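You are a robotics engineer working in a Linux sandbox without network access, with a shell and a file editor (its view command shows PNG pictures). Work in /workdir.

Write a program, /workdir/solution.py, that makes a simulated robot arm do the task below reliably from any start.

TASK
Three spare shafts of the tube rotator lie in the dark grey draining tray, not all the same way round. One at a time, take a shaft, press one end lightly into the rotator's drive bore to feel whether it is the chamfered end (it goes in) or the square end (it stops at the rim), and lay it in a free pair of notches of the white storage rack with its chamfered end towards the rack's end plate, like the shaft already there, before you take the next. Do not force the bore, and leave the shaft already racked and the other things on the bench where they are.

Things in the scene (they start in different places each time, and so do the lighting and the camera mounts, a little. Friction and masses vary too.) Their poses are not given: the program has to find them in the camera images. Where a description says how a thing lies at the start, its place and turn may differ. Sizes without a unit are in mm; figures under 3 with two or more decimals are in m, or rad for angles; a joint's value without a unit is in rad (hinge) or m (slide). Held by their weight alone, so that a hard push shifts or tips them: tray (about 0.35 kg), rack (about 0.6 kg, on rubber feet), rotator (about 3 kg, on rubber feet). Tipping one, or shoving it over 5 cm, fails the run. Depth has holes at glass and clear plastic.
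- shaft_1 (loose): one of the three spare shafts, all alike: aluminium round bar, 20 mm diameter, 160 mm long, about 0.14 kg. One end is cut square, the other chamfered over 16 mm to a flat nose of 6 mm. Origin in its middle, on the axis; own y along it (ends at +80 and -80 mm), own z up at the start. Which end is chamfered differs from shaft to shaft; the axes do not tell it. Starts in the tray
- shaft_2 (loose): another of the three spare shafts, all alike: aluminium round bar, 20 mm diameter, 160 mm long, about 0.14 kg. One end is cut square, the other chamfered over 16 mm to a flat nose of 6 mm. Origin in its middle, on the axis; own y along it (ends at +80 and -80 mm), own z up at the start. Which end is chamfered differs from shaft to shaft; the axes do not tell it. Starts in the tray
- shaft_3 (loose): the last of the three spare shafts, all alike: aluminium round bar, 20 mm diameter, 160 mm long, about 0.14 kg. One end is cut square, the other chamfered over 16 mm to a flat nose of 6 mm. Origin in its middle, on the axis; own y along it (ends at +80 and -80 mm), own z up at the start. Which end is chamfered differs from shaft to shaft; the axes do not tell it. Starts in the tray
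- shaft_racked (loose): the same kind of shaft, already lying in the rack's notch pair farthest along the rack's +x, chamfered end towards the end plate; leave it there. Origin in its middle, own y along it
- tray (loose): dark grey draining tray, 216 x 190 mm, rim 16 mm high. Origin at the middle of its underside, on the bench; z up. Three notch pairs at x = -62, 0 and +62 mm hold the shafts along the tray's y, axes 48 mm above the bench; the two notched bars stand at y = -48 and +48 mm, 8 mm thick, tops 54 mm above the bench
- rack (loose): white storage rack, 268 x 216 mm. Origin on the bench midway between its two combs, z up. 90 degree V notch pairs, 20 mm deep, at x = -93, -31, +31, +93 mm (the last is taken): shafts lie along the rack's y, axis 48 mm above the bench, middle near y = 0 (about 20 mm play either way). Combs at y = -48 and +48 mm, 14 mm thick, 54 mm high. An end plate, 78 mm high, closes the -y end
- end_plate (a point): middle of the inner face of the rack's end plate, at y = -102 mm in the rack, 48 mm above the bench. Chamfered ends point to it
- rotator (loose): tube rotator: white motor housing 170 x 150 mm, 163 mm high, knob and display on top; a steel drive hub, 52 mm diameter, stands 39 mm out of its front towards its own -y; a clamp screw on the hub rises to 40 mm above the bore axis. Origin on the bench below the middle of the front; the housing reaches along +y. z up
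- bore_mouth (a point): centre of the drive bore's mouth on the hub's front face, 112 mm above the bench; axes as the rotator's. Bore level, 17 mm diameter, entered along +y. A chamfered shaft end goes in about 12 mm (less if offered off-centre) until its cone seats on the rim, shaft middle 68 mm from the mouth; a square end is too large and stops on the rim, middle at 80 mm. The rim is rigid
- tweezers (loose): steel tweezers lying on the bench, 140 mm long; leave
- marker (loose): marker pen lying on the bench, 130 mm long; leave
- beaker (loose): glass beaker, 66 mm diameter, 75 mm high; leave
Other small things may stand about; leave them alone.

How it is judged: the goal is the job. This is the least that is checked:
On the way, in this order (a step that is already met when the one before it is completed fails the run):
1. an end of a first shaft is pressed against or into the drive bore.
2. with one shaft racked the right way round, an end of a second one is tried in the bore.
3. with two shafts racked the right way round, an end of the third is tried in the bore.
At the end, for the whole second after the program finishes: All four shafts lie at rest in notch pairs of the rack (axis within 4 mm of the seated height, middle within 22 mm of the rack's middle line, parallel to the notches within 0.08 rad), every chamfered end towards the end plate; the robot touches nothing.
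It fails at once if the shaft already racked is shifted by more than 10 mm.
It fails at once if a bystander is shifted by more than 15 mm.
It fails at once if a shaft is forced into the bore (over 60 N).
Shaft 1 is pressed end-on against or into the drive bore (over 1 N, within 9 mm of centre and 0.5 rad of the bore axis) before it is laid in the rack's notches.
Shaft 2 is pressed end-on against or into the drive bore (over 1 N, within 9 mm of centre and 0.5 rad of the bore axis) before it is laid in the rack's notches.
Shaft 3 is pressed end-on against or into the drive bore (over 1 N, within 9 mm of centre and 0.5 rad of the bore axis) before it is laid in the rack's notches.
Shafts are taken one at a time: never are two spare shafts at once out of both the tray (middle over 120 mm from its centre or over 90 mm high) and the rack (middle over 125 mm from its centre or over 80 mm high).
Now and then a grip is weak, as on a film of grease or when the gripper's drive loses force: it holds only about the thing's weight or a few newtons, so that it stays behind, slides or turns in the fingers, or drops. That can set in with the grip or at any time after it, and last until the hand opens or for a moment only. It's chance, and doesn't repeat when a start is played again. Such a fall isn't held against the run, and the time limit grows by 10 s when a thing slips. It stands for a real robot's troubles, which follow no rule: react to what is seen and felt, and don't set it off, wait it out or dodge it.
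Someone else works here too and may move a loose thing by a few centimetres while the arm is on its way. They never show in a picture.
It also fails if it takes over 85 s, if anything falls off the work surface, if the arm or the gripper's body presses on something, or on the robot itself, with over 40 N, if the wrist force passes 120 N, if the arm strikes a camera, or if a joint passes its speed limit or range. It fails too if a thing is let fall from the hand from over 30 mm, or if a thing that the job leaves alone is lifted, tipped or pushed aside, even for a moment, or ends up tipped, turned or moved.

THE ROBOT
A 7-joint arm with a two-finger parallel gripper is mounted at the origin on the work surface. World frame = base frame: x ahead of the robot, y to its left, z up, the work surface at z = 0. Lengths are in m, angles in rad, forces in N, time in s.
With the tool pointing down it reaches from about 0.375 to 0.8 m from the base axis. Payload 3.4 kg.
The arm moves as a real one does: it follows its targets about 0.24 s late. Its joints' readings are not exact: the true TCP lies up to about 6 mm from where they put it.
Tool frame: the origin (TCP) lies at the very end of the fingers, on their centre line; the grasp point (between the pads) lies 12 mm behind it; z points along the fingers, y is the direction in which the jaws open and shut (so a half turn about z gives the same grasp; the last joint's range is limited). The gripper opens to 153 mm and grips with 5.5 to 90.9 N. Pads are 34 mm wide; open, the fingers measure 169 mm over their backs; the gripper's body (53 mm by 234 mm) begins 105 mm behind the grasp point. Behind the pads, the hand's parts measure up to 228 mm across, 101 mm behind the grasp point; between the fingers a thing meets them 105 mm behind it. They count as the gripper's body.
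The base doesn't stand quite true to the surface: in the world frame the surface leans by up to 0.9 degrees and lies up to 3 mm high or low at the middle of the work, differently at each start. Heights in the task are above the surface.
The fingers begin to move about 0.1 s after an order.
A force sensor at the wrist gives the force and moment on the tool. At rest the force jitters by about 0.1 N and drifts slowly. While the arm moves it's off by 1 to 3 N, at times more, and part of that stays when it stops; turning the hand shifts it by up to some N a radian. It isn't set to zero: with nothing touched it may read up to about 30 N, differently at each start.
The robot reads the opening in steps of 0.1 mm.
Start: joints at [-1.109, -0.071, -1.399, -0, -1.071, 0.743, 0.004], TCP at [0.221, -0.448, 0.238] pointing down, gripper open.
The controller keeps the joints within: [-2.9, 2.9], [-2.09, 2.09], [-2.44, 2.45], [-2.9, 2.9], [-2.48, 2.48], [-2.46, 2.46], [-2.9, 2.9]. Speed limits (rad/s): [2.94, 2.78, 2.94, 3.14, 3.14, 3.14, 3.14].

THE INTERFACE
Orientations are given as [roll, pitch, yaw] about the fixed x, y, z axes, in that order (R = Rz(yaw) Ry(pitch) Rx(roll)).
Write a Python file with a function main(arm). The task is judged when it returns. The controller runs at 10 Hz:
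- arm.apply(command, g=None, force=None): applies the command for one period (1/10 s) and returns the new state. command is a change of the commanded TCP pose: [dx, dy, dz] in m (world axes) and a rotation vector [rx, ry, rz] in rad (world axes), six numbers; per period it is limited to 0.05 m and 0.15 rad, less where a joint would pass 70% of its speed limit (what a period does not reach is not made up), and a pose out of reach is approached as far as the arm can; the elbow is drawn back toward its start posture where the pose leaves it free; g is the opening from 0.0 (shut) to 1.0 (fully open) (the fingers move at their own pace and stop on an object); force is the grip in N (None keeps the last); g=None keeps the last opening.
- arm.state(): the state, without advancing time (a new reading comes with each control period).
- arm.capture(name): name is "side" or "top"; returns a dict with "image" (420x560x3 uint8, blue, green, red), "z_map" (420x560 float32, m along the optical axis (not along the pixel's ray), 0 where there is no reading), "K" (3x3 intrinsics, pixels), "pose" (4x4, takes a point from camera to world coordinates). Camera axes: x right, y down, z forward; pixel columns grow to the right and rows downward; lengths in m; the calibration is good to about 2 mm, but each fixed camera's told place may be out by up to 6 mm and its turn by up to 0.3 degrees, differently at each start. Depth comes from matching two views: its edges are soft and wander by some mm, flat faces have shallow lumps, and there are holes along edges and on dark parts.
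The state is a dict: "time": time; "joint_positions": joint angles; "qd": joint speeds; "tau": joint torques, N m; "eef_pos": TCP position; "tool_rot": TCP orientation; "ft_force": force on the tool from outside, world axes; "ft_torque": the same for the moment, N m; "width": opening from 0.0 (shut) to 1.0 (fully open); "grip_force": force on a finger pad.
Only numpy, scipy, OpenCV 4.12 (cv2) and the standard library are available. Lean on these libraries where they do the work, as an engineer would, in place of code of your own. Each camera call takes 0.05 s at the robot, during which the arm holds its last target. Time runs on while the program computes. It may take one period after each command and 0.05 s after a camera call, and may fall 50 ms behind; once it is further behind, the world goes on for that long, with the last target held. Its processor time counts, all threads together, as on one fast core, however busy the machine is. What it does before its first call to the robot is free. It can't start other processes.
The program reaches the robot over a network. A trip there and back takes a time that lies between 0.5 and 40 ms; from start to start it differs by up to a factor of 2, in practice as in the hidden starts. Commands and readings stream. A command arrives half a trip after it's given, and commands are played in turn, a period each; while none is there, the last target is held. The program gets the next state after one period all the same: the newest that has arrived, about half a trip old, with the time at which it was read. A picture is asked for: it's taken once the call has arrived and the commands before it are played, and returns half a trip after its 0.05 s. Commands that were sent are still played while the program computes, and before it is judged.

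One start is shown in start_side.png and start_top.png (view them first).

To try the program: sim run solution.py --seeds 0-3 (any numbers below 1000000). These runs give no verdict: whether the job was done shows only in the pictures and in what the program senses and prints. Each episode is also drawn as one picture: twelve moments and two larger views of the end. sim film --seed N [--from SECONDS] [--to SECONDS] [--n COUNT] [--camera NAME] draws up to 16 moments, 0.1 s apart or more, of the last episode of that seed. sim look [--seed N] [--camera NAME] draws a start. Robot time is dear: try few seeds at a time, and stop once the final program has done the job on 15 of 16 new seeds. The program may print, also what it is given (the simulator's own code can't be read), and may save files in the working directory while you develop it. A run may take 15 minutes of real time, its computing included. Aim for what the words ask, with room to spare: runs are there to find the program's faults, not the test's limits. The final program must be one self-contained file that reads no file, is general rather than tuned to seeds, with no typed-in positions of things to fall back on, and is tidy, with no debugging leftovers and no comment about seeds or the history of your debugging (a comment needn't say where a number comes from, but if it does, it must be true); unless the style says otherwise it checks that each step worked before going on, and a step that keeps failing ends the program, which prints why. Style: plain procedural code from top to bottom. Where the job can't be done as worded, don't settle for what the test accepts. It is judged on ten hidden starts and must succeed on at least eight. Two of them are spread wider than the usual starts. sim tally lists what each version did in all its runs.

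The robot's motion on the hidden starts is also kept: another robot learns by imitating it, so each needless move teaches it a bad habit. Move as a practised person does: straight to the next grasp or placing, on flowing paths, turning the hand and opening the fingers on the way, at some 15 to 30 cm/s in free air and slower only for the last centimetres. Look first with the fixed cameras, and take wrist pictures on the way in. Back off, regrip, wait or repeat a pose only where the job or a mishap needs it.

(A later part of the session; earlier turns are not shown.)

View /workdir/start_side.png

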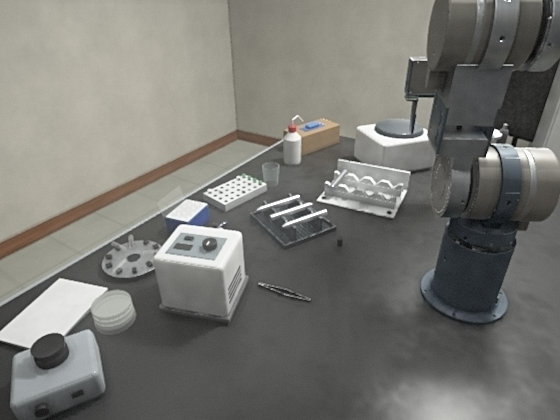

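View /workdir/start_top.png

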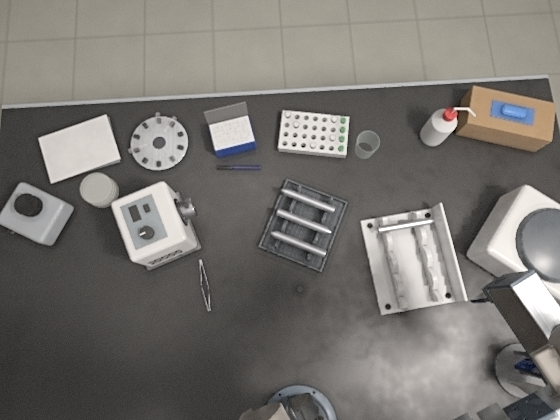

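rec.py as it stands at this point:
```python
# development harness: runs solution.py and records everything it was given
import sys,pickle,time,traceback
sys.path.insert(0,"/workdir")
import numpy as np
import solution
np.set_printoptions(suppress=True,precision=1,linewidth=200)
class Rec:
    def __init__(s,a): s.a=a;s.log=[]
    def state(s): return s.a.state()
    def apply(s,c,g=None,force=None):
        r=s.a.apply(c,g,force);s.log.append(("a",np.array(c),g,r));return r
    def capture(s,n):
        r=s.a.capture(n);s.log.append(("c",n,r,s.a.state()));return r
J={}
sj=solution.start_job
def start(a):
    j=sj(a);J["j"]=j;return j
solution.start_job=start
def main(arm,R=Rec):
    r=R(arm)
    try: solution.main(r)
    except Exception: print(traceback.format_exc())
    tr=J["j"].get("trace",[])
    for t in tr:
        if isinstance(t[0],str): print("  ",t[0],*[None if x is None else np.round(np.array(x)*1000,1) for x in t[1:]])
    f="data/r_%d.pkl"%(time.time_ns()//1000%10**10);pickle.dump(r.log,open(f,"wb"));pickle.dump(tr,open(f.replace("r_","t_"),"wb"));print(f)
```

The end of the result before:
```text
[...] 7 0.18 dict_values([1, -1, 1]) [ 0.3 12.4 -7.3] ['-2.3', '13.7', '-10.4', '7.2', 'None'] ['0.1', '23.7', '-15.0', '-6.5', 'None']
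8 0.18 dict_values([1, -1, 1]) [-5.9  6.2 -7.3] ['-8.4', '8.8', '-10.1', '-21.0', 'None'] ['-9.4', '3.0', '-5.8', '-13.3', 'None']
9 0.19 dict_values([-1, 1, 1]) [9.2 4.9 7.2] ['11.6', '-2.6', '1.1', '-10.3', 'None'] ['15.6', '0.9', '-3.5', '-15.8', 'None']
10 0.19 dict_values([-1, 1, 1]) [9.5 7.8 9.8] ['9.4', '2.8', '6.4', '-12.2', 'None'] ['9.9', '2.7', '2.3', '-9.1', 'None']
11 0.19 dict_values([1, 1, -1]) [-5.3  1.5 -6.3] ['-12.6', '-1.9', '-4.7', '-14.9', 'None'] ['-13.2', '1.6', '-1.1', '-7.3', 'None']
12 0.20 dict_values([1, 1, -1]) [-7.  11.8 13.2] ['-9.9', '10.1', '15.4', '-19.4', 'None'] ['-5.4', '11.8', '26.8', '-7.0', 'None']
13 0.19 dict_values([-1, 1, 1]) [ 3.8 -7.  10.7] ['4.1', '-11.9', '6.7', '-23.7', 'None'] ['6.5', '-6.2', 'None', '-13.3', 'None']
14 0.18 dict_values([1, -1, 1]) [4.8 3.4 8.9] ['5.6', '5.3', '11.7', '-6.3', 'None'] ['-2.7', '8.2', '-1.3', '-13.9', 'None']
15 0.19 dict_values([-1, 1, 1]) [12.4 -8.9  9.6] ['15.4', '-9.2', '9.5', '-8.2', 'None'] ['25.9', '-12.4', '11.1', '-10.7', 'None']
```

```bash
cd /workdir; sim run rec.py --seeds 2-7
```

```text
seed 2: stopped at 93.82 s: the program stopped with an error, or used up its computing time (93.82 s, 0.66 s of it while the program computed)
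  peaks (forces smoothed over 0.04 s; joint_speed as a share of its limit): {'wrist_N': 81.48, 'joint_speed': 0.59}; upsets: ['rotator was moved 19 mm at 5.2 s']
  printed:
    Traceback (most recent call last):
      File "/workdir/rec.py", line 26, in main
        f="data/r_%d.pkl"%(time.time_ns()//1000%10**10);pickle.dump(r.log,open(f,"wb"));pickle.dump(tr,open(f.replace("r_","t_"),"wb"));print(f)
                                                        ~~~~~~~~~~~^^^^^^^^^^^^^^^^^^^^
    OSError: [Errno 27] File too large
    6.0 s: the shaft did not stop where the rim or the cone's seat should be
    the rotator has been moved by 19 mm
    chamfered end: it goes in
    chamfered end: it goes in
    the rack has been moved by 12 mm
    the shaft has shifted in the fingers
    46.0 s: the shaft did not stop where the rim or the cone's seat should be
    the tray has been moved by 13 mm
    48.1 s: the shaft does not go down into the tray
    the shaft has shifted in the fingers
    48.8 s: the hand has met something
    the rack has been moved by 12 mm
    62.7 s: the shaft did not stop where the rim or the cone's seat should be
    the shaft has shifted in the fingers
    the shaft has shifted in the fingers
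    square end: it stops at the rim
    square end: it stops at the rim
    all three shafts are racked
       side 5.3 5.4
       held None
       bore [ -1.5 -14.1   1. ]
       held [  3.1   3.2  -2.  -11.2 -12.7]
       seat [1.6 0.  0.6]
       side 1.5 0.4
       held [ -0.7  -4.5   0.8  42.5 -61.9]
       bore [ 0.8 10.5  0. ]
       seat [0.2 1.5 1. ]
       side 11.5 9.3
       held None
       bore [-0.9 10.8 -2.5]
       seat [-1.3 -0.8  2.2]
       side 6.6 2.3
       held [  2.5  29.7   0.1 -24.9   0.3]
       bore None
       held None
       seat [-2.4 -0.4 15.6]
       held [  3.3   5.9  -2.1 -27.6  28.2]
       held [  4.9   7.5  -2.2 -35.1  40.1]
       seat [-1.  -1.4 -2.8]
       held None
       bore [-1.1 -8.5 -0.8]
       held [ 0.9 16.2 -5.2 -3.3 32.6]
       seat [-0.9 -1.9 -3. ]
       side 6.0 -0.7
       held [  4.2   7.5   0.9 -27.9  71.9]
       bore [-1.3  1.  -0.4]
       seat [-0.4 -1.4  1.3]
       side -1.9 -11.5
       held [  0.1   4.8  -1.1  86.4 -21. ]
       bore [-1.2 -2.5 -1. ]
       seat [-0.3 -1.7  1.1]
       last -4.7
seed 3: stopped at 85.00 s: out of time (85.0 s, 0.69 s of it while the program computed)
  peaks (forces smoothed over 0.04 s; joint_speed as a share of its limit): {'wrist_N': 99.47, 'joint_speed': 0.59}; upsets: ['rotator was moved 25 mm at 4.8 s']
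  printed:
    the rotator has been moved by 25 mm
    chamfered end: it goes in
    the shaft has shifted in the fingers
    21.1 s: the shaft did not stop where the rim or the cone's seat should be
    the shaft has shifted in the fingers
    the shaft has shifted in the fingers
    38.0 s: the shaft did not stop where the rim or the cone's seat should be
    chamfered end: it goes in
    60.9 s: the hand has met something
    67.7 s: the hand has met something
    77.7 s: the shaft did not stop where the rim or the cone's seat should be
    the shaft has shifted in the fingers
seed 4: ran (55.82 s, 0.53 s of it while the program computed)
  peaks (forces smoothed over 0.04 s; joint_speed as a share of its limit): {'wrist_N': 27.02, 'joint_speed': 0.59}
  printed:
    chamfered end: it goes in
    the shaft has shifted in the fingers
    21.4 s: the shaft did not stop where the rim or the cone's seat should be
    chamfered end: it goes in
    square end: it stops at the rim
    all three shafts are racked
       side 1.5 4.9
       held None
       bore [-2.8 11.   0.5]
       seat [-1.7  1.   0.4]
       side 8.1 11.9
       held [ -1.8 -14.7  -5.3  21.6  -0.9]
       bore None
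       held [-3.  -5.4 -3.  20.1 14. ]
       seat [-1.7 -0.2 -2.1]
       side -14.8 -13.4
       held [  2.7  -6.6  -4.4  67.8 -19.9]
       bore [-3.5 12.7  4.1]
       seat [0.  2.2 5. ]
       side 25.9 14.2
       held None
       bore [-1.5 -2.5 -0.2]
       seat [0.1 2.3 2.8]
       last -8.3
    data/r_4203025340.pkl
seed 5: ran (38.78 s, 0.37 s of it while the program computed)
  peaks (forces smoothed over 0.04 s; joint_speed as a share of its limit): {'wrist_N': 14.38, 'joint_speed': 0.56}
  printed:
    square end: it stops at the rim
    chamfered end: it goes in
    chamfered end: it goes in
    all three shafts are racked
       side 14.4 15.7
       held [  3.    5.1  -1.2  15.1 -16.3]
       bore [-0.3  1.5  0. ]
       seat [ 1.9 -1.1  0.4]
       side -11.2 0.4
       held [  3.1  -9.   -2.4  37.4 -16.5]
       bore [-0.3 11.9  0.2]
       seat [ 0.7 -0.   1.1]
       side -9.8 -6.5
       held None
       bore [-2.2 15.5  0. ]
       seat [ 1.1 -0.9  0.8]
       last -13.8
    data/r_4190045015.pkl
seed 6: ran (55.78 s, 0.48 s of it while the program computed)
  peaks (forces smoothed over 0.04 s; joint_speed as a share of its limit): {'wrist_N': 31.89, 'joint_speed': 0.52}
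  printed:
    4.0 s: the grip has gone weak
    15.1 s: the grip has gone weak
    chamfered end: it goes in
    square end: it stops at the rim
    chamfered end: it goes in
    51.6 s: the shaft was not felt to seat in the rack
    all three shafts are racked
       side -13.5 -9.5
       held None
       seat [ 1.1 -0.3 -3.7]
       side -9.4 -9.4
       held None
       seat [-0.6 -1.2  5.1]
       side -20.3 -9.4
       held None
       bore [-1.5 11.1  0.8]
       seat [1.6 1.2 0.5]
       side 12.1 8.4
       held None
       bore [-1.3 -1.1 -0.4]
       seat [ 1.6  1.2 -1.3]
       side -8.8 -5.3
       held None
       bore [-0.6 10.5  2.5]
       seat [-2.  -1.   7.8]
    data/r_4242475158.pkl
seed 7: ran (45.59 s, 0.23 s of it while the program computed)
  peaks (forces smoothed over 0.04 s; joint_speed as a share of its limit): {'wrist_N': 21.94, 'joint_speed': 0.61}
  printed:
    chamfered end: it goes in
    square end: it stops at the rim
    28.1 s: the grip has gone weak
    chamfered end: it goes in
    all three shafts are racked
       side -5.6 0.3
       held None
       bore [-0.1 10.9  0.7]
       seat [0.7 0.3 5.4]
       side 13.8 9.2
       held None
       bore [-0.4 -0.   1.1]
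       seat [0.9 0.4 3.8]
       side -12.3 -11.5
       held None
       seat None
       side None -11.5
       held [-4.3  8.8 -5.4  7.8 41.3]
       bore [-2.3 13.2 -0.2]
       seat [-0.3 -0.4  0.9]
       last -8.3
    data/r_4248560526.pkl
seed 2 drawn, picture: /workdir/pics/film_28_2.png
seed 3 drawn, picture: /workdir/pics/film_28_3.png
seed 4 drawn, picture: /workdir/pics/film_28_4.png
seed 5 drawn, picture: /workdir/pics/film_28_5.png
seed 6 drawn, picture: /workdir/pics/film_28_6.png
seed 7 drawn, picture: /workdir/pics/film_28_7.png
6 run
```

```bash
cd /workdir; ls -la data/[rt]_*; python3 - <<'E'
import pickle,numpy as np
np.set_printoptions(suppress=True,precision=1,linewidth=200)
for f in ("4242475158","4190045015"):
  print(f)
  for t in pickle.load(open(f"data/t_{f}.pkl","rb")):
    if isinstance(t[0],str):
        if t[0] in("bore","seat"):print(t[0])
    else: print("   ",t[0],t[1])
E
sim film --seed 2 --from 4.2 --to 6.2 --n 12 --camera side
```

View /workdir/pics/film_28_3.png

```text
-rw-r--r-- 1 agent agent 33165520 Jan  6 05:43 data/r_4190045015.pkl
-rw-r--r-- 1 agent agent 43150297 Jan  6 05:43 data/r_4203025340.pkl
-rw-r--r-- 1 agent agent 67108864 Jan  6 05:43 data/r_4239813024.pkl
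-rw-r--r-- 1 agent agent 51385164 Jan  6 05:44 data/r_4242475158.pkl
-rw-r--r-- 1 agent agent 41442312 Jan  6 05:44 data/r_4248560526.pkl
-rw-r--r-- 1 agent agent    13794 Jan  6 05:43 data/t_4190045015.pkl
-rw-r--r-- 1 agent agent    19930 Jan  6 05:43 data/t_4203025340.pkl
-rw-r--r-- 1 agent agent    16586 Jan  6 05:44 data/t_4242475158.pkl
-rw-r--r-- 1 agent agent    15954 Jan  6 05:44 data/t_4248560526.pkl
4242475158
    [-0.2 -0.1 23.1] [ 0.   0.2 -0.6]
    [-2.6 -0.1 12.5] [ 0.   0.6 -1.8]
    [-3.5 -0.1  9.6] [-0.2  0.2 -0.7]
    [-0.3 -0.1 13.3] [ 0.1  0.1 -0.2]
    [ 1.9 -0.1 16.3] [ 0.1 -0.4  1.1]
    [ 1.8 -0.1 16.3] [ 0.  -0.2  0.6]
    [ 0.4 -0.2 15. ] [-0.  -0.3  0.7]
    [-0.3 -0.3 13.1] [-0.1 -0.1  0.1]
    [-0.2 -0.4 11.6] [-0.1  0.1 -0.4]
    [-0.1 -0.4 10.4] [ 0.   0.1 -0.2]
    [ 0.1 -0.4  9. ] [ 0.  -0.2  0.7]
    [ 0.1 -0.4  7.5] [-0.  -0.  -0.1]
    [ 0.1 -0.4  5.9] [-0.  -0.1  0.4]
    [ 0.1 -0.4  4.4] [-0.  -0.   0.1]
    [ 0.1 -0.4  3. ] [-0.   0.  -0.2]
    [ 0.1 -0.4  1.5] [-0.   0.2 -0.5]
    [ 0.1 -0.4 -0. ] [-0.   0.1 -0.3]
    [ 0.8 -0.4 -1.4] [ 1.5 -0.9  2.7]
    [ 0.9 -0.4 -2.6] [ 1.2 -1.2  3.4]
    [ 1.1 -0.3 -3.7] [-1.7 -8.2 25.2]
seat
    [ 0.7 -1.6 24.9] [-0.1  0.1 -0.2]
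    [-2.7 -1.6 13.2] [-0.1  0.4 -1.1]
    [-3.7 -1.4  9.8] [-0.1  0.4 -1.1]
    [-1.9 -1.4 13.6] [-0.2  0.1 -0.3]
    [ 0.5 -1.4 16.9] [-0.  0.  0.]
    [ 0.4 -1.4 17. ] [-0.2  0.1 -0.2]
    [-0.9 -1.4 15.7] [-0.2  0.  -0. ]
    [-1.7 -1.4 13.7] [-0.2  0.2 -0.6]
    [-1.7 -1.3 11.9] [-0.2  0.3 -0.9]
    [-1.6 -1.2 10.4] [-0.1  0.  -0.2]
    [-1.4 -1.2  8.9] [-0.1  0.  -0.1]
    [-1.4 -1.2  7.4] [-0.1  0.2 -0.5]
    [-0.7 -1.2  6.1] [ 0.4 -0.6  3.4]
    [-0.6 -1.2  5.1] [-0.4 -3.5 12. ]
seat
    [ -5.7 -21.2   0.8] [-0.   0.   0.2]
    [ -3.9 -12.8   0.4] [0.  0.3 0.6]
    [ -2.7 -10.    0.2] [-0.1  0.2  0.2]
    [ -1.8 -12.1   0. ] [-0.  -0.1  0.3]
    [ -1.6 -13.7  -0.1] [-0.1  0.1 -0.4]
    [ -1.6 -13.8  -0.2] [-0.1  0.2 -0.3]
    [ -1.5 -12.9  -0.3] [-0.  -0.   0.2]
    [ -1.6 -11.3  -0.4] [-0.1  0.2 -0.3]
    [-1.4 -9.7 -0.4] [-0.1  0.3 -0.6]
    [-1.5 -8.3 -0.6] [-0.1  0.3 -0.4]
    [-1.6 -7.  -0.6] [-0.1  0.4 -0.6]
    [-1.6 -5.6 -0.5] [-0.1  0.5 -0.9]
    [-1.6 -4.1 -0.4] [-0.1  0.2 -0.1]
    [-1.6 -2.7 -0.4] [-0.1  0.2 -0.2]
    [-1.6 -1.2 -0.4] [-0.1  0.   0.2]
    [-1.6  0.2 -0.4] [-0.1  0.1 -0.2]
    [-1.6  1.6 -0.4] [-0.1  0.2 -0.4]
    [-1.6  3.1 -0.4] [-0.1  0.2 -0.3]
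    [-1.6  4.5 -0.4] [-0.   0.   0.1]
    [-1.6  5.9 -0.4] [-0.1  0.   0.1]
    [-1.5  7.3 -0.3] [-0.1 -0.9  1.5]
    [-1.4  8.4 -0.1] [-0.3 -2.2  2.7]
    [-1.4  9.6  0.1] [-0.8 -3.9  4.4]
    [-1.4 10.6  0.4] [-1.2 -6.5  5.4]
    [-1.5 11.1  0.8] [-0.9 -9.3  3.9]
bore
    [-0.2  0.1 23.7] [ 0.1  0.1 -0.4]
    [ 1.8 -0.2 12.9] [ 0.  -0.2  0.4]
    [ 3.1 -0.4  9.5] [ 0.1  0.4 -1.2]
    [ 0.9  1.  12.9] [-0.1  0.1 -0.2]
    [-0.7  1.9 15.9] [-0.  -0.2  0.7]
    [-0.6  1.9 16. ] [-0.  -0.1  0.1]
    [ 0.4  1.5 14.9] [ 0.1 -0.1  0.3]
    [ 1.2  1.1 12.8] [ 0.1  0.1 -0.3]
    [ 1.4  1.1 10.9] [ 0.1  0.  -0.2]
    [1.3 1.1 9.3] [ 0.1 -0.1  0.1]
    [1.1 1.2 7.9] [ 0.1 -0.1  0.1]
    [1.1 1.2 6.4] [ 0.  -0.2  0.3]
    [1.1 1.2 4.9] [ 0. -0. -0.]
    [1.1 1.2 3.3] [ 0.1 -0.1  0.2]
    [1.  1.2 1.8] [-0.   0.1 -0.4]
    [1.6 1.2 0.5] [ 3.1 -2.7  8.4]
seat
    [ -4.1 -20.1  -0.5] [ 0.   0.1 -0.2]
    [ -2.5 -12.6  -0. ] [ 0.1  0.7 -0.6]
    [-1.9 -9.9  0. ] [ 0.1  0.5 -0.4]
    [ -1.6 -11.6  -0.2] [ 0.1  0.3 -0.8]
    [ -1.5 -12.9  -0.4] [ 0.   0.1 -0.2]
    [ -1.5 -13.   -0.4] [ 0.   0.2 -0.3]
    [ -1.3 -12.1  -0.4] [-0.   0.1 -0.1]
    [ -1.2 -10.6  -0.4] [ 0.   0.2 -0.1]
    [-1.3 -9.1 -0.5] [-0.1  0.2 -0.4]
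    [-1.4 -7.7 -0.5] [ 0.   0.3 -0.5]
    [-1.4 -6.3 -0.5] [-0.   0.1 -0. ]
    [-1.3 -4.9 -0.4] [-0.   0.2 -0.3]
    [-1.3 -3.4 -0.4] [-0.   0.2 -0.2]
    [-1.3 -2.  -0.4] [ 0.   0.2 -0.3]
    [-1.3 -1.1 -0.4] [-0.6 -7.2 -0.2]
bore
    [-0.7 -0.2 23.6] [ 0.   0.1 -0.3]
    [ 1.4 -0.5 12.9] [ 0.   0.6 -1.7]
    [ 2.8 -0.7  9.6] [ 0.1  0.3 -1. ]
    [ 0.7  0.9 12.9] [-0.  0. -0.]
    [-0.8  2.  15.9] [-0.  -0.3  0.8]
    [-0.6  2.1 15.9] [ 0.  -0.1  0.2]
    [ 0.4  1.5 14.7] [ 0.1 -0.2  0.5]
    [ 1.2  1.1 12.7] [ 0.1  0.  -0.1]
    [ 1.3  1.1 10.7] [ 0.1 -0.2  0.4]
    [1.2 1.1 9.1] [ 0.   0.1 -0.4]
    [1.1 1.2 7.7] [ 0.1  0.  -0.3]
    [1.1 1.2 6.2] [ 0.1 -0.2  0.3]
    [1.1 1.2 4.7] [ 0.1 -0.   0. ]
    [1.1 1.2 3.1] [ 0.1 -0.1 -0. ]
    [1.  1.2 1.6] [ 0.1 -0.1  0.1]
    [1.  1.2 0.1] [ 0.1  0.  -0.1]
    [ 1.6  1.2 -1.3] [ 3.7 -1.6  5.8]
seat
    [ -3.  -20.7   1.7] [-0.1 -0.1  0.5]
    [ -2.4 -12.8   0.4] [-0.   0.3  0.4]
    [ -2.2 -10.2  -0.1] [ 0.  -0.1  0.9]
    [ -2.  -12.1  -0. ] [-0.1 -0.1  0.2]
    [ -1.7 -13.6  -0. ] [-0.1 -0.3  0.7]
    [ -1.6 -13.6  -0.2] [-0.1 -0.1  0.5]
    [ -1.3 -12.8  -0.2] [-0.1 -0.1  0.4]
    [ -0.9 -11.3  -0.2] [-0.  -0.1  0.5]
    [-0.8 -9.7 -0.4] [-0.  -0.2  1. ]
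    [-1.1 -8.4 -0.7] [-0.  -0.1  0.3]
    [-1.3 -7.  -0.7] [-0.   0.   0.1]
    [-1.3 -5.5 -0.5] [-0.1 -0.1  0.6]
    [-1.3 -4.1 -0.4] [-0.  -0.2  0.8]
    [-1.3 -2.6 -0.4] [-0.1 -0.2  0.8]
    [-1.3 -1.2 -0.4] [-0.  -0.4  1.1]
    [-1.3  0.2 -0.4] [-0.  -0.2  0.7]
    [-1.3  1.7 -0.4] [-0.1 -0.2  0.5]
    [-1.3  3.1 -0.4] [ 0.  -0.3  0.5]
    [-1.1  4.4 -0.2] [ 0.3 -1.2  2. ]
    [-0.9  5.7 -0. ] [ 0.4 -2.3  3. ]
    [-0.8  7.   0.2] [ 0.5 -3.7  4.8]
    [-0.7  8.3  0.5] [ 0.7 -5.2  6.4]
    [-0.6  9.5  0.9] [ 0.8 -6.9  7.6]
    [-0.5 10.1  1.5] [ 0.7 -5.6  5.6]
    [-0.6 10.5  2.5] [ 1.7 -4.2  1.5]
bore
    [-1.7 -1.4 23.7] [ 0.   0.3 -0.7]
    [-2.7 -0.4 12.9] [-0.   0.6 -1.5]
    [-3.6  0.4  9.6] [-0.2  0.3 -0.5]
    [-1.4 -1.1 13. ] [-0.  -0.3  0.8]
    [ 0.3 -2.3 16. ] [ 0.1  0.1 -0. ]
    [ 0.2 -2.2 16. ] [-0.1 -0.   0.2]
    [-0.8 -1.6 14.7] [-0.2  0.2 -0.2]
    [-1.4 -1.1 12.6] [-0.1  0.2 -0.3]
    [-1.5 -1.1 10.7] [-0.1  0.4 -0.7]
    [-1.4 -1.1  9.2] [-0.2  0.3 -0.5]
    [-2.  -1.   7.8] [-4.4 -2.3  7.1]
seat
4190045015
    [ -1.4 -21.3   1.7] [0. 0. 0.]
    [ -0.2 -12.8   1.2] [ 0.1  0.5 -0.1]
    [ 0.4 -9.9  0.7] [0.2 0.  0.4]
    [ -0.  -12.1   0.3] [ 0.1 -0.4  1.1]
    [ -0.5 -13.8  -0. ] [-0.  -0.5  1. ]
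    [ -0.3 -13.5   0.3] [ 0.  -0.4  1. ]
    [  0.1 -12.3   0.6] [ 0.  -0.2  0.7]
    [  0.3 -10.5   0.5] [ 0.1 -0.2  0.7]
    [ 0.2 -8.9  0.3] [ 0.  -0.2  0.7]
    [ 0.  -7.3  0.2] [ 0.  -0.1  0.6]
    [-0.  -5.8  0.1] [-0.  -0.1  0.6]
    [-0.  -4.3  0.2] [0.  0.  0.3]
    [ 0.  -2.8  0.2] [ 0.1 -0.2  0.8]
    [ 0.1 -1.3  0.2] [ 0.1 -0.5  1.2]
    [0.1 0.2 0.2] [ 0.1 -0.2  0.6]
    [-0.   1.4  0.2] [ 0.6 -3.1  0.7]
    [-0.3  1.5  0. ] [ 0.6 -7.2  1.5]
bore
    [ 1.9  1.3 24.7] [-0.   0.3 -0.8]
    [-0.7  1.5 13.7] [-0.   0.2 -0.7]
    [-2.   1.6 10.4] [-0.1  0.5 -1. ]
    [ 0.2  0.2 14.2] [ 0.   0.5 -1.1]
    [ 1.9 -0.8 17.5] [ 0.1 -0.1  0.3]
    [ 1.8 -0.8 17.6] [-0.   0.3 -0.5]
    [ 0.7 -0.4 16.4] [-0.1  0.1 -0. ]
    [-0.1 -0.  14.4] [-0.1  0.3 -0.7]
    [-0.5  0.1 12.6] [-0.1  0.2 -0.5]
    [-0.2 -0.  11.2] [-0.1  0.1 -0.4]
    [-0.1 -0.1  9.9] [-0.  0.  0.]
    [-0.  -0.1  8.4] [-0.1  0.1 -0.1]
    [-0.  -0.2  6.9] [-0.   0.2 -0.5]
    [-0.1 -0.2  5.3] [-0.1  0.3 -0.7]
    [-0.  -0.2  3.9] [ 0.   0.4 -0.8]
    [ 0.  -0.3  2.4] [ 0.8 -0.1  1.7]
    [ 1.  -0.7  1.3] [ 2.6 -0.3  3.4]
    [ 1.9 -1.1  0.4] [ 4.7 -1.2  7.2]
seat
    [  0.3 -21.7   2.6] [ 0.   0.4 -0.8]
    [  0.6 -13.    1.5] [0.1 0.4 0.3]
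    [  0.7 -10.1   0.8] [ 0.1 -0.4  0.8]
    [  0.  -12.4   0.3] [ 0.  -0.   0.1]
    [ -0.6 -14.2  -0. ] [-0.  -0.5  0.8]
    [ -0.3 -14.    0.2] [ 0.  -0.2  0.2]
    [  0.  -12.8   0.4] [ 0.1  0.  -0.1]
    [  0.4 -10.8   0.4] [ 0.  -0.2  1. ]
    [ 0.3 -9.1  0.3] [ 0.1 -0.1  0.4]
    [ 0.1 -7.7  0.1] [0.1 0.  0.2]
    [-0.  -6.2  0.1] [ 0.1  0.1 -0.1]
    [ 0.1 -4.8  0.1] [ 0.1  0.1 -0.4]
    [ 0.1 -3.3  0.2] [ 0.1  0.2 -0.3]
    [ 0.1 -1.8  0.2] [ 0.2 -0.  -0. ]
    [ 0.1 -0.3  0.2] [ 0.2 -0.   0.2]
    [0.1 1.2 0.2] [ 0.2 -0.1  0.2]
    [0.1 2.7 0.2] [ 0.  -0.1  0.3]
    [0.1 4.2 0.2] [ 0.1 -0.1  0.2]
    [0.1 5.7 0.2] [ 0.  -0.2  0.6]
    [0.1 7.2 0.2] [0.1 0.  0. ]
    [0.1 8.7 0.2] [ 0.1 -0.1  0.5]
    [ 0.  10.1  0.2] [-0.3 -0.5  0.8]
    [-0.2 11.3  0.2] [-0.7 -2.9  3. ]
    [-0.3 11.9  0.2] [-0.5 -7.4  4.9]
bore
    [ 0.1 -0.7 23.3] [ 0.1  0.3 -0.9]
    [ 1.3 -1.1 13.1] [-0.   0.3 -1.1]
    [ 2.3 -1.4 10. ] [ 0.2  0.2 -0.9]
    [ 0.1 -0.1 13.2] [-0.   0.2 -0.5]
    [-1.6  0.8 16.1] [-0.   0.   0.1]
    [-1.5  0.8 16.1] [ 0.1  0.  -0.1]
    [-0.5  0.3 15. ] [ 0.1  0.2 -0.4]
    [ 0.3 -0.  13. ] [ 0.1 -0.  -0.2]
    [ 0.4 -0.1 11.2] [ 0.1  0.  -0.2]
    [0.3 0.  9.8] [ 0.   0.  -0.3]
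    [0.2 0.1 8.5] [ 0.   0.1 -0.4]
    [0.2 0.1 7. ] [ 0.1  0.1 -0.4]
    [0.2 0.2 5.5] [ 0.1  0.3 -0.7]
    [0.2 0.2 4. ] [ 0.   0.3 -0.8]
    [0.2 0.2 2.5] [ 0.1  0.2 -0.5]
    [ 0.7 -0.   1.1] [ 5.5 -1.6  8.2]
seat
    [  1.1 -19.1   1. ] [ 0.1  0.1 -0.2]
    [  1.  -11.5   0.7] [-0.   0.7 -0.5]
    [ 0.9 -8.8  0.4] [0.1 0.2 0.5]
    [  0.3 -10.3   0.1] [ 0.1 -0.2  0.7]
    [ -0.2 -11.4  -0.1] [ 0.  -0.2  0.2]
    [ -0.1 -11.3   0.1] [ 0.1 -0.1  0.2]
    [ -0.  -10.3   0.3] [ 0.  -0.2  0.5]
    [ 0.2 -8.4  0.4] [ 0.1 -0.1  0.4]
    [ 0.1 -6.8  0.3] [ 0.1 -0.1  0.5]
    [-0.1 -5.3  0.1] [ 0.1 -0.3  0.9]
    [-0.1 -3.8  0.1] [ 0.1 -0.1  0.6]
    [-0.1 -2.3  0.1] [ 0.1 -0.   0.3]
    [-0.1 -0.8  0.2] [ 0.1 -0.2  0.9]
    [-0.1  0.7  0.2] [ 0.1 -0.   0.5]
    [-0.1  2.2  0.2] [ 0.1 -0.1  0.7]
    [-0.1  3.7  0.2] [ 0.2 -0.   0.6]
    [-0.1  5.2  0.2] [ 0.1 -0.1  0.8]
    [-0.1  6.7  0.2] [-0.1 -0.2  0.4]
    [-0.3  7.9  0.1] [-0.8 -0.9  0.5]
    [-0.6  9.2 -0.1] [-1.6 -1.3 -0.2]
    [-0.9 10.4 -0.2] [-2.7 -2.1 -0.2]
    [-1.2 11.7 -0.3] [-4.  -3.3 -0. ]
    [-1.6 12.8 -0.3] [-4.4 -4.9  0.3]
    [-1.8 14.4 -0.3] [-3.7 -3.6  1.2]
    [-2.1 15.2 -0.1] [-1.8 -3.6  0.6]
    [-2.2 15.5  0. ] [-0.9 -5.2  0.8]
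bore
    [ 2.1  0.2 24.3] [-0.1  0.1 -0.1]
    [-0.4  1.3 13.6] [ 0.   0.8 -2.1]
    [-1.8  1.7 10.4] [-0.   0.5 -1.3]
    [ 0.4  0.1 14.1] [ 0.   0.1 -0.2]
    [ 2.  -1.1 17.2] [ 0.1 -0.1  0.4]
    [ 1.8 -1.  17.1] [ 0.1  0.1 -0.3]
    [ 0.5 -0.4 15.8] [-0.1  0.1 -0.2]
    [-0.3  0.1 13.8] [-0.   0.1 -0.1]
    [-0.3  0.  12.1] [-0.1  0.1 -0.2]
    [-0.1 -0.  10.7] [-0.   0.  -0.1]
    [-0.  -0.1  9.3] [-0.1  0.1 -0.1]
    [-0.  -0.2  7.8] [-0.1  0.  -0. ]
    [-0.1 -0.2  6.3] [-0.   0.   0.1]
    [-0.1 -0.2  4.8] [-0.   0.3 -0.5]
    [-0.  -0.2  3.3] [ 0.   0.3 -0.4]
    [ 0.1 -0.3  1.8] [ 0.6 -0.2  0.9]
    [ 1.1 -0.9  0.8] [ 3.3 -0.9  5. ]
seat
picture: /workdir/pics/part_1_2.png
```

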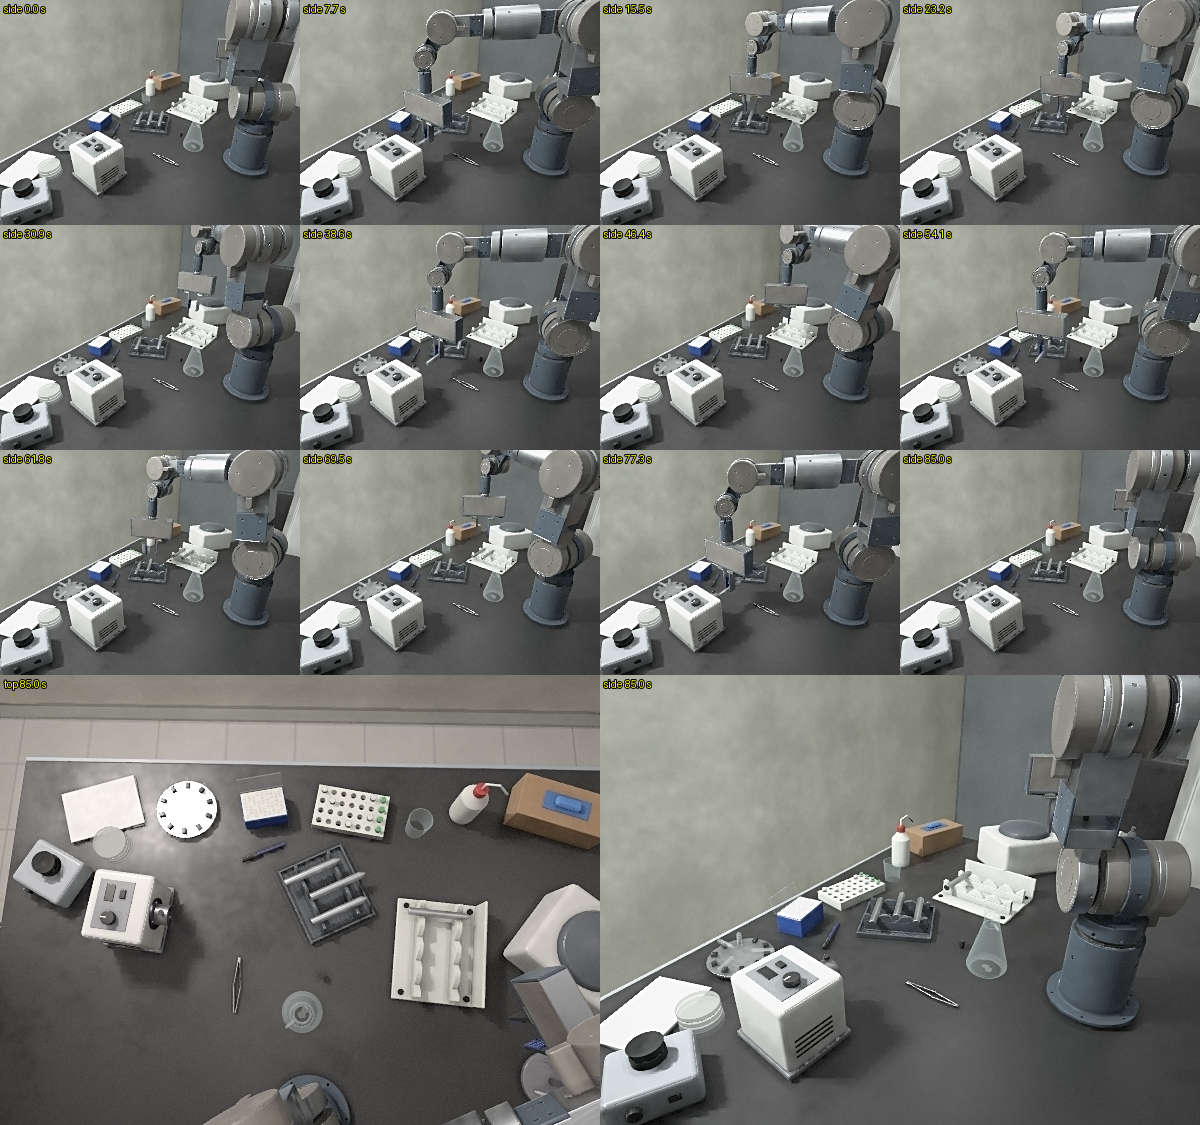

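```bash
cd /workdir; python3 - <<'E'
import pickle,numpy as np
np.set_printoptions(suppress=True,precision=1,linewidth=200)
for f,rs in (("4242475158",((3,8),(14.2,16))),("4248560526",((27.3,30),))):
  print(f)
  for l in pickle.load(open(f"data/r_{f}.pkl","rb")):
    s=l[3]
    if any(a<s["time"]<b for a,b in rs):print(l[0],"%.2f"%s["time"],s["eef_pos"]*1000,s["ft_force"],s["ft_torque"]*10,"%.1f %.1f"%(s["width"]*153,s["grip_force"]),l[2] if l[0]=="a" else l[1])
E
```

View /workdir/pics/part_1_2.png

```text
4242475158
a 3.01 [434.2  37.2  85.3] [-1.5  6.   0.9] [2.  0.  1.5] 52.0 0.0 None
a 3.11 [436.7  37.5  76.7] [-0.7  5.9  1.8] [ 1.5 -0.2  1.4] 52.0 0.0 None
a 3.21 [436.9  37.5  64.7] [0.1 6.2 2.6] [ 1.5 -0.1  1.5] 52.0 0.0 None
a 3.31 [435.7  37.3  52.6] [-1.2  5.6  0. ] [1.4 0.  1.3] 52.0 0.0 None
a 3.41 [435.   37.2  44.2] [-1.6  6.3  0.5] [1.5 0.1 1.5] 52.0 0.0 None
a 3.51 [435.7  37.3  40.4] [-0.6  5.5 -0. ] [ 1.5 -0.   1.4] 52.0 0.0 0.0
a 3.61 [436.9  37.4  39.4] [-1.1  5.1  0.9] [1.5 0.1 1.4] 39.9 0.0 None
c 3.67 [437.4  37.5  39.2] [-1.3  5.3  0.5] [1.5 0.1 1.4] 28.0 0.0 side
a 3.77 [437.6  37.5  38.8] [-2.   5.2  3.6] [1.5 1.7 0.5] 19.3 60.0 None
a 3.87 [437.5  37.5  38.7] [-2.6  5.1  7.5] [1.2 3.3 0.1] 19.3 60.0 None
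a 3.97 [437.5  37.5  38.4] [-1.4  5.7  2.7] [1.6 0.7 0.4] 19.6 22.0 None
a 4.07 [437.5  37.5  38.4] [-1.1  5.5  2.4] [ 1.6 -0.2  0.3] 19.6 21.3 None
c 4.12 [437.5  37.5  38.5] [-1.3  5.3  0.3] [1.5 0.2 0.5] 19.6 21.3 side
a 4.22 [437.5  37.5  38.8] [-0.8  5.3 -0.4] [1.5 0.2 1.4] 19.6 21.3 None
a 4.33 [437.2  37.4  39.4] [-1.1  5.6 -0.5] [ 1.5 -0.   1.4] 19.6 21.3 None
a 4.42 [436.3  37.4  41.9] [-1.6  6.2 -1.2] [1.4 0.1 1.4] 19.6 21.3 None
a 4.53 [436.1  37.3  49.1] [-2.   4.8 -0.9] [1.5 0.3 1.4] 19.6 21.3 None
a 4.62 [437.1  37.2  60.6] [-1.3  5.4 -0.2] [1.6 0.3 1.4] 19.6 21.3 None
c 4.69 [438.3  37.2  69. ] [-1.5  5.1  1. ] [1.6 0.2 1.3] 19.6 21.3 side
a 4.79 [439.7  37.5  78.9] [-0.4  5.1  1.2] [1.5 0.2 1.4] 19.6 21.3 None
a 4.89 [440.1  37.7  81.3] [0.  5.9 0.4] [ 1.7 -0.4  1.5] 19.6 21.3 None
a 4.99 [438.6  37.6  75. ] [-0.3  5.   0.3] [1.5 0.1 1.3] 19.6 21.3 None
a 5.09 [436.4  37.4  63.2] [-0.6  4.9 -0.9] [ 1.5 -0.   1.3] 19.6 21.3 None
a 5.19 [433.9  37.1  52.6] [-1.3  5.3 -2.2] [1.5 0.  1.4] 19.6 21.3 None
a 5.29 [432.9  37.   49.7] [-1.5  5.6 -1.1] [1.4 0.5 1.3] 19.6 21.3 None
a 5.39 [436.3  37.3  53.4] [-0.5  5.2 -0.6] [ 1.6 -0.1  1.4] 19.6 21.3 None
a 5.49 [438.6  37.5  56.4] [-0.4  5.1  0.8] [ 1.4 -0.2  1.4] 19.6 21.3 None
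a 5.59 [438.4  37.4  56.3] [-0.8  5.4  0.3] [ 1.5 -0.1  1.4] 19.6 21.3 None
a 5.69 [437.1  37.2  55. ] [-1.5  5.9  0.4] [1.5 0.1 1.4] 19.6 21.3 None
a 5.79 [436.3  37.1  53.2] [-1.8  5.3 -0.2] [1.5 0.2 1.3] 19.6 21.3 None
a 5.89 [436.3  37.1  51.7] [-0.7  5.2 -0.7] [1.5 0.2 1.5] 19.6 21.3 None
a 5.99 [436.5  37.   50.4] [-1.1  6.1 -0.5] [1.5 0.  1.5] 19.6 21.3 None
a 6.09 [436.6  37.1  49. ] [-1.4  5.3  0.4] [1.5 0.1 1.5] 19.6 21.3 None
a 6.19 [436.6  37.1  47.5] [-1.5  5.7 -0.4] [1.4 0.1 1.5] 19.6 21.3 None
a 6.29 [436.6  37.1  46. ] [-0.9  5.8  0.1] [1.6 0.1 1.4] 19.6 21.3 None
a 6.39 [436.6  37.   44.5] [-1.3  5.8 -0.2] [1.6 0.1 1.4] 19.6 21.3 None
a 6.49 [436.6  37.1  43. ] [-1.3  5.8 -0.5] [1.5 0.1 1.4] 19.6 21.3 None
a 6.59 [436.6  37.1  41.6] [-1.3  5.2 -0.8] [1.6 0.1 1.3] 19.6 21.3 None
a 6.69 [436.6  37.1  40.1] [-1.1  5.5 -0.6] [1.5 0.1 1.4] 19.6 21.3 None
a 6.79 [437.3  37.1  38.7] [0.7 5.6 2.4] [ 1.7 -3.3  1.5] 19.6 21.3 None
a 6.89 [437.4  37.1  37.5] [0.  5.4 3.1] [ 1.7 -2.6  1. ] 19.6 21.3 None
a 6.99 [437.6  37.2  36.4] [-3.   6.2 24.8] [ 2.5  4.1 -0.7] 19.3 60.0 None
a 7.09 [437.6  37.1  36.3] [-6.4  6.1 34. ] [ 1.6 11.7 -0.6] 19.3 60.0 None
a 7.19 [437.6  37.1  36.3] [-5.4  7.9 20.4] [ 6.3  9.8 -0.5] 19.3 60.0 0.33986928104575165
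a 7.29 [437.4  37.   35.9] [-1.1  5.6  0.9] [1.5 0.1 1.4] 31.4 0.0 None
a 7.39 [437.2  36.8  35.7] [-1.1  5.7  0.9] [1.6 0.  1.6] 48.4 0.0 0.33986928104575165
a 7.49 [437.3  36.8  36. ] [-0.9  5.4  0.7] [ 1.5 -0.   1.5] 51.5 0.0 None
c 7.56 [437.5  36.8  36.4] [-1.1  5.1  0.6] [1.5 0.  1.4] 51.9 0.0 side
a 7.66 [437.8  36.8  36.7] [-0.9  5.7  1.1] [ 1.5 -0.1  1.5] 52.0 0.0 0.33986928104575165
a 7.76 [437.1  36.7  37.5] [-0.5  5.2  0.3] [ 1.5 -0.   1.5] 52.0 0.0 0.33986928104575165
a 7.86 [436.5  36.6  41.2] [-0.9  5.8 -0. ] [1.5 0.1 1.5] 52.0 0.0 0.33986928104575165
a 7.96 [436.4  36.3  49.7] [-0.8  4.8 -0.3] [1.6 0.1 1.4] 52.0 0.0 0.33986928104575165
a 14.26 [437.7  35.5  38.8] [-1.1  5.4  0.9] [ 1.5 -0.   1.4] 39.9 0.0 None
c 14.32 [438.2  35.5  38.7] [-1.1  5.9  0.9] [ 1.4 -0.1  1.4] 28.0 0.0 side
a 14.42 [438.3  35.6  38.3] [-2.   5.4  6.3] [1.  1.9 0.2] 19.3 60.0 None
a 14.52 [438.3  35.6  38.3] [-2.8  5.4  8.7] [1.3 4.1 0.4] 19.3 60.0 None
a 14.62 [438.3  35.6  38.3] [-3.2  5.3  8.6] [1.1 4.6 0.3] 19.3 60.0 None
a 14.72 [438.3  35.6  38.3] [-2.   5.4  3.3] [1.2 2.9 0.2] 19.3 60.0 None
a 14.82 [437.2  35.5  40.4] [-1.4  5.4 -1.4] [1.4 0.  1.3] 19.3 60.0 None
a 14.92 [436.1  35.4  48.1] [-2.6  5.4 -1.3] [1.5 0.5 1.6] 19.3 60.0 None
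a 15.02 [437.8  35.5  61.4] [-2.2  5.4 -0.1] [ 1.5 -0.1  1.4] 19.4 44.9 None
a 15.12 [439.8  35.7  75.7] [-0.3  5.8  0.7] [ 1.4 -0.   1.4] 19.8 10.3 None
a 15.22 [441.2  35.8  86.8] [-0.7  5.8  0.7] [1.4 0.6 1.4] 19.8 10.0 None
c 15.28 [442.7  36.   89.7] [-0.   5.8  1.6] [ 1.5 -1.   1.4] 19.3 60.0 side
a 15.38 [440.8  35.7  84.8] [-0.8  7.   0.2] [ 1.6 -0.4  1.6] 19.3 60.0 None
a 15.48 [436.4  34.9  77.7] [-2.6  5.3 -2.2] [1.5 0.6 1.4] 19.3 60.0 None
c 15.55 [435.2  34.4  76.2] [-2.   5.4 -1.8] [1.5 1.  1.4] 19.3 60.0 side
a 15.65 [437.1  33.9  78. ] [-1.1  6.  -0.2] [ 1.4 -0.1  1.4] 19.3 60.0 None
a 15.75 [439.1  33.8  79.1] [-0.9  5.4  0.3] [1.5 0.2 1.5] 19.3 60.0 None
a 15.85 [440.7  33.9  74.6] [-0.1  4.8  0.5] [ 1.5 -0.5  1.6] 19.3 60.0 None
a 15.95 [438.5  33.7  63.5] [-1.8  5.5 -0. ] [ 1.4 -0.1  1.4] 19.3 60.0 None
4248560526
a 27.37 [638.1   6.7  61.5] [-3.8 -6.5  0.2] [-1.6  0.8 -1. ] 52.0 0.0 None
a 27.47 [637.9   6.4  49.4] [-4.7 -5.9 -0.3] [-1.6  1.1 -1. ] 52.0 0.0 None
a 27.57 [637.5   6.3  40.8] [-4.8 -5.8 -0.7] [-1.7  1.3 -0.9] 52.0 0.0 None
a 27.67 [638.2   6.3  37. ] [-4.  -6.5 -0.4] [-1.6  1.3 -1.1] 52.0 0.0 0.0
a 27.77 [639.4   6.3  36.2] [-4.1 -6.1  0.5] [-1.6  1.1 -1. ] 39.9 0.0 None
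c 27.83 [639.6   6.3  36. ] [-5.7 -6.2  0.5] [-1.3  4.2 -1. ] 26.1 0.5 side
a 27.93 [640.2   6.3  35.7] [-3.8 -6.7 -0.6] [-1.7  1.2 -1. ] 19.3 60.0 None
a 28.03 [640.3   6.3  35.4] [-3.4 -6.7  3. ] [-1.3 -0.4 -0.7] 19.3 60.0 None
a 28.13 [640.4   6.3  35.3] [-3.4 -6.5  3. ] [-1.8 -0.5 -0.3] 19.5 26.7 None
a 28.23 [640.3   6.3  35.3] [-3.1 -6.5  2.1] [-1.9 -1.6 -0.4] 19.5 25.8 None
c 28.30 [640.1   6.3  35.4] [-3.  -5.8  0.1] [-1.8 -0.5 -0.9] 19.5 25.8 side
a 28.40 [639.8   6.3  35.8] [-4.3 -6.2 -0.6] [-1.5  1.  -1. ] 19.5 25.7 None
a 28.50 [639.5   6.2  36.3] [-4.  -6.3 -0.6] [-1.6  1.1 -1. ] 19.5 25.7 None
a 28.60 [638.6   5.9  38.4] [-4.3 -5.2 -2.4] [-1.5  1.2 -0.9] 19.5 25.7 None
a 28.70 [638.    5.7  45.2] [-4.6 -6.9 -3.3] [-1.6  1.4 -1. ] 19.5 25.7 None
a 28.80 [638.3   5.5  56.8] [-3.2 -5.5 -1.3] [-1.6  1.4 -0.9] 19.5 25.7 None
c 28.87 [639.    5.3  65.3] [-4.6 -5.6 -0.8] [-1.6  1.3 -1. ] 19.5 25.7 side
a 28.97 [639.9   5.2  75.5] [-4.8 -7.1  1.2] [-1.6  1.4 -1.1] 19.5 25.7 None
a 29.07 [640.2   5.1  78. ] [-3.5 -6.1  0.3] [-1.5  0.9 -1. ] 19.5 25.7 None
a 29.17 [639.    5.2  72. ] [-3.9 -6.1 -0.2] [-1.7  1.2 -0.9] 19.5 25.7 None
a 29.27 [637.5   5.2  60.3] [-3.3 -6.3 -0.4] [-1.6  1.2 -0.9] 19.5 25.7 None
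a 29.37 [635.5   5.3  49.4] [-3.9 -6.7 -1.6] [-1.6  1.2 -0.9] 19.5 25.7 None
a 29.47 [634.6   5.3  46.3] [-4.  -5.9 -1.1] [-1.6  1.6 -0.9] 19.5 25.7 None
a 29.57 [637.3   5.3  49.9] [-4.  -6.6 -0.6] [-1.7  1.1 -1.1] 19.5 25.7 None
a 29.67 [639.5   5.3  53.3] [-4.6 -6.6 -0.4] [-1.6  1.2 -1. ] 19.5 25.7 None
a 29.77 [639.6   5.3  53.6] [-4.5 -6.3 -0.6] [-1.6  1.4 -1. ] 19.5 25.7 None
a 29.87 [638.8   5.3  52.7] [-4.7 -6.2 -1.4] [-1.6  1.6 -1. ] 19.5 25.7 None
a 29.97 [638.    5.3  50.8] [-4.1 -6.2 -0.5] [-1.6  1.3 -1. ] 19.5 25.7 None
```

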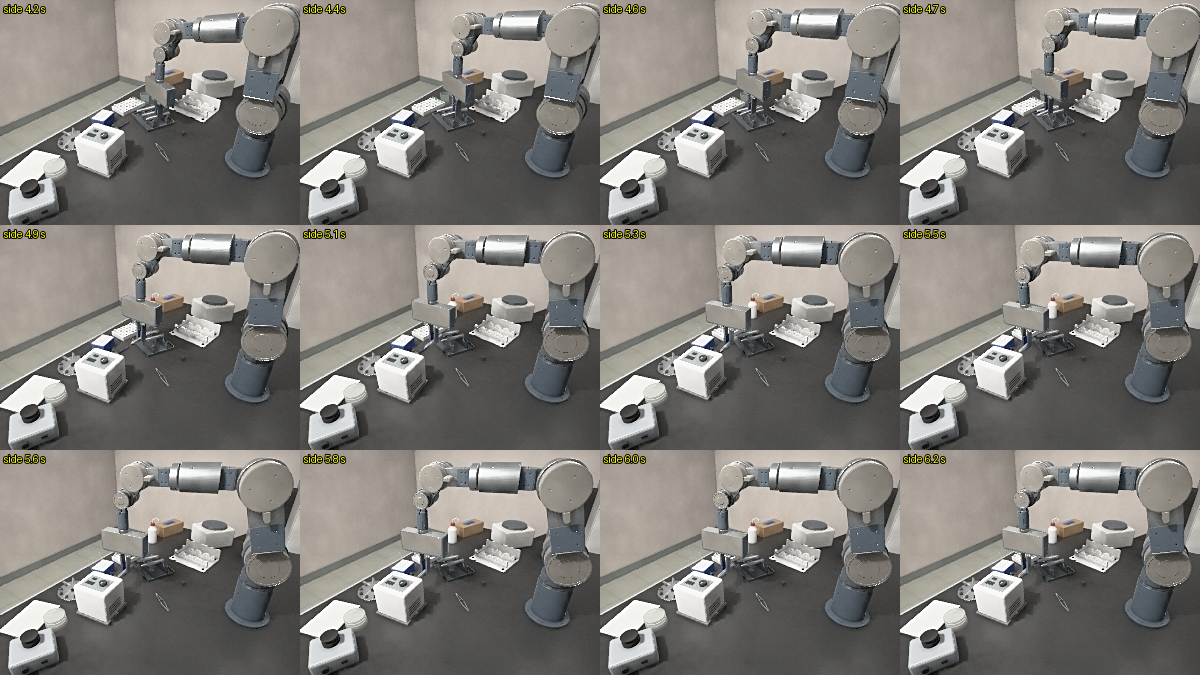

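```bash
cd /workdir; sim film --seed 2 --from 5.0 --to 6.1 --n 12 --camera side; python3 - <<'E'
import cv2,numpy as np,glob,os
f=max(glob.glob("pics/part*"),key=os.path.getmtime);im=cv2.imread(f,0).astype(np.float32);print(im.shape)
T=[im[r*225:(r+1)*225,c*300:(c+1)*300] for r in range(3) for c in range(4)]
for t in T:
    W=np.eye(2,3,dtype=np.float32);W[:,2]=(2,4)
    print(cv2.findTransformECC(T[0][140:180,72:128],t[136:186,70:134],W,cv2.MOTION_TRANSLATION)[1][:,2]-(2,4))
E
python3 - <<'E'
import pickle,pickletools
E
```

```text
picture: /workdir/pics/part_2_2.png
(675, 1200)
[0.01092577 0.04969931]
[0.02033782 0.04029846]
[0.02814245 0.06092119]
[-1.06184787 -2.62383342]
[-1.04883534 -2.61352801]
[-1.04342842 -2.59557986]
[-1.0539273  -2.60327542]
[-1.21594185 -2.51825655]
[-1.22429305 -2.54453373]
[-1.21178252 -2.54455078]
[-1.1938377  -2.52583349]
[-1.20536017 -2.54639077]
```

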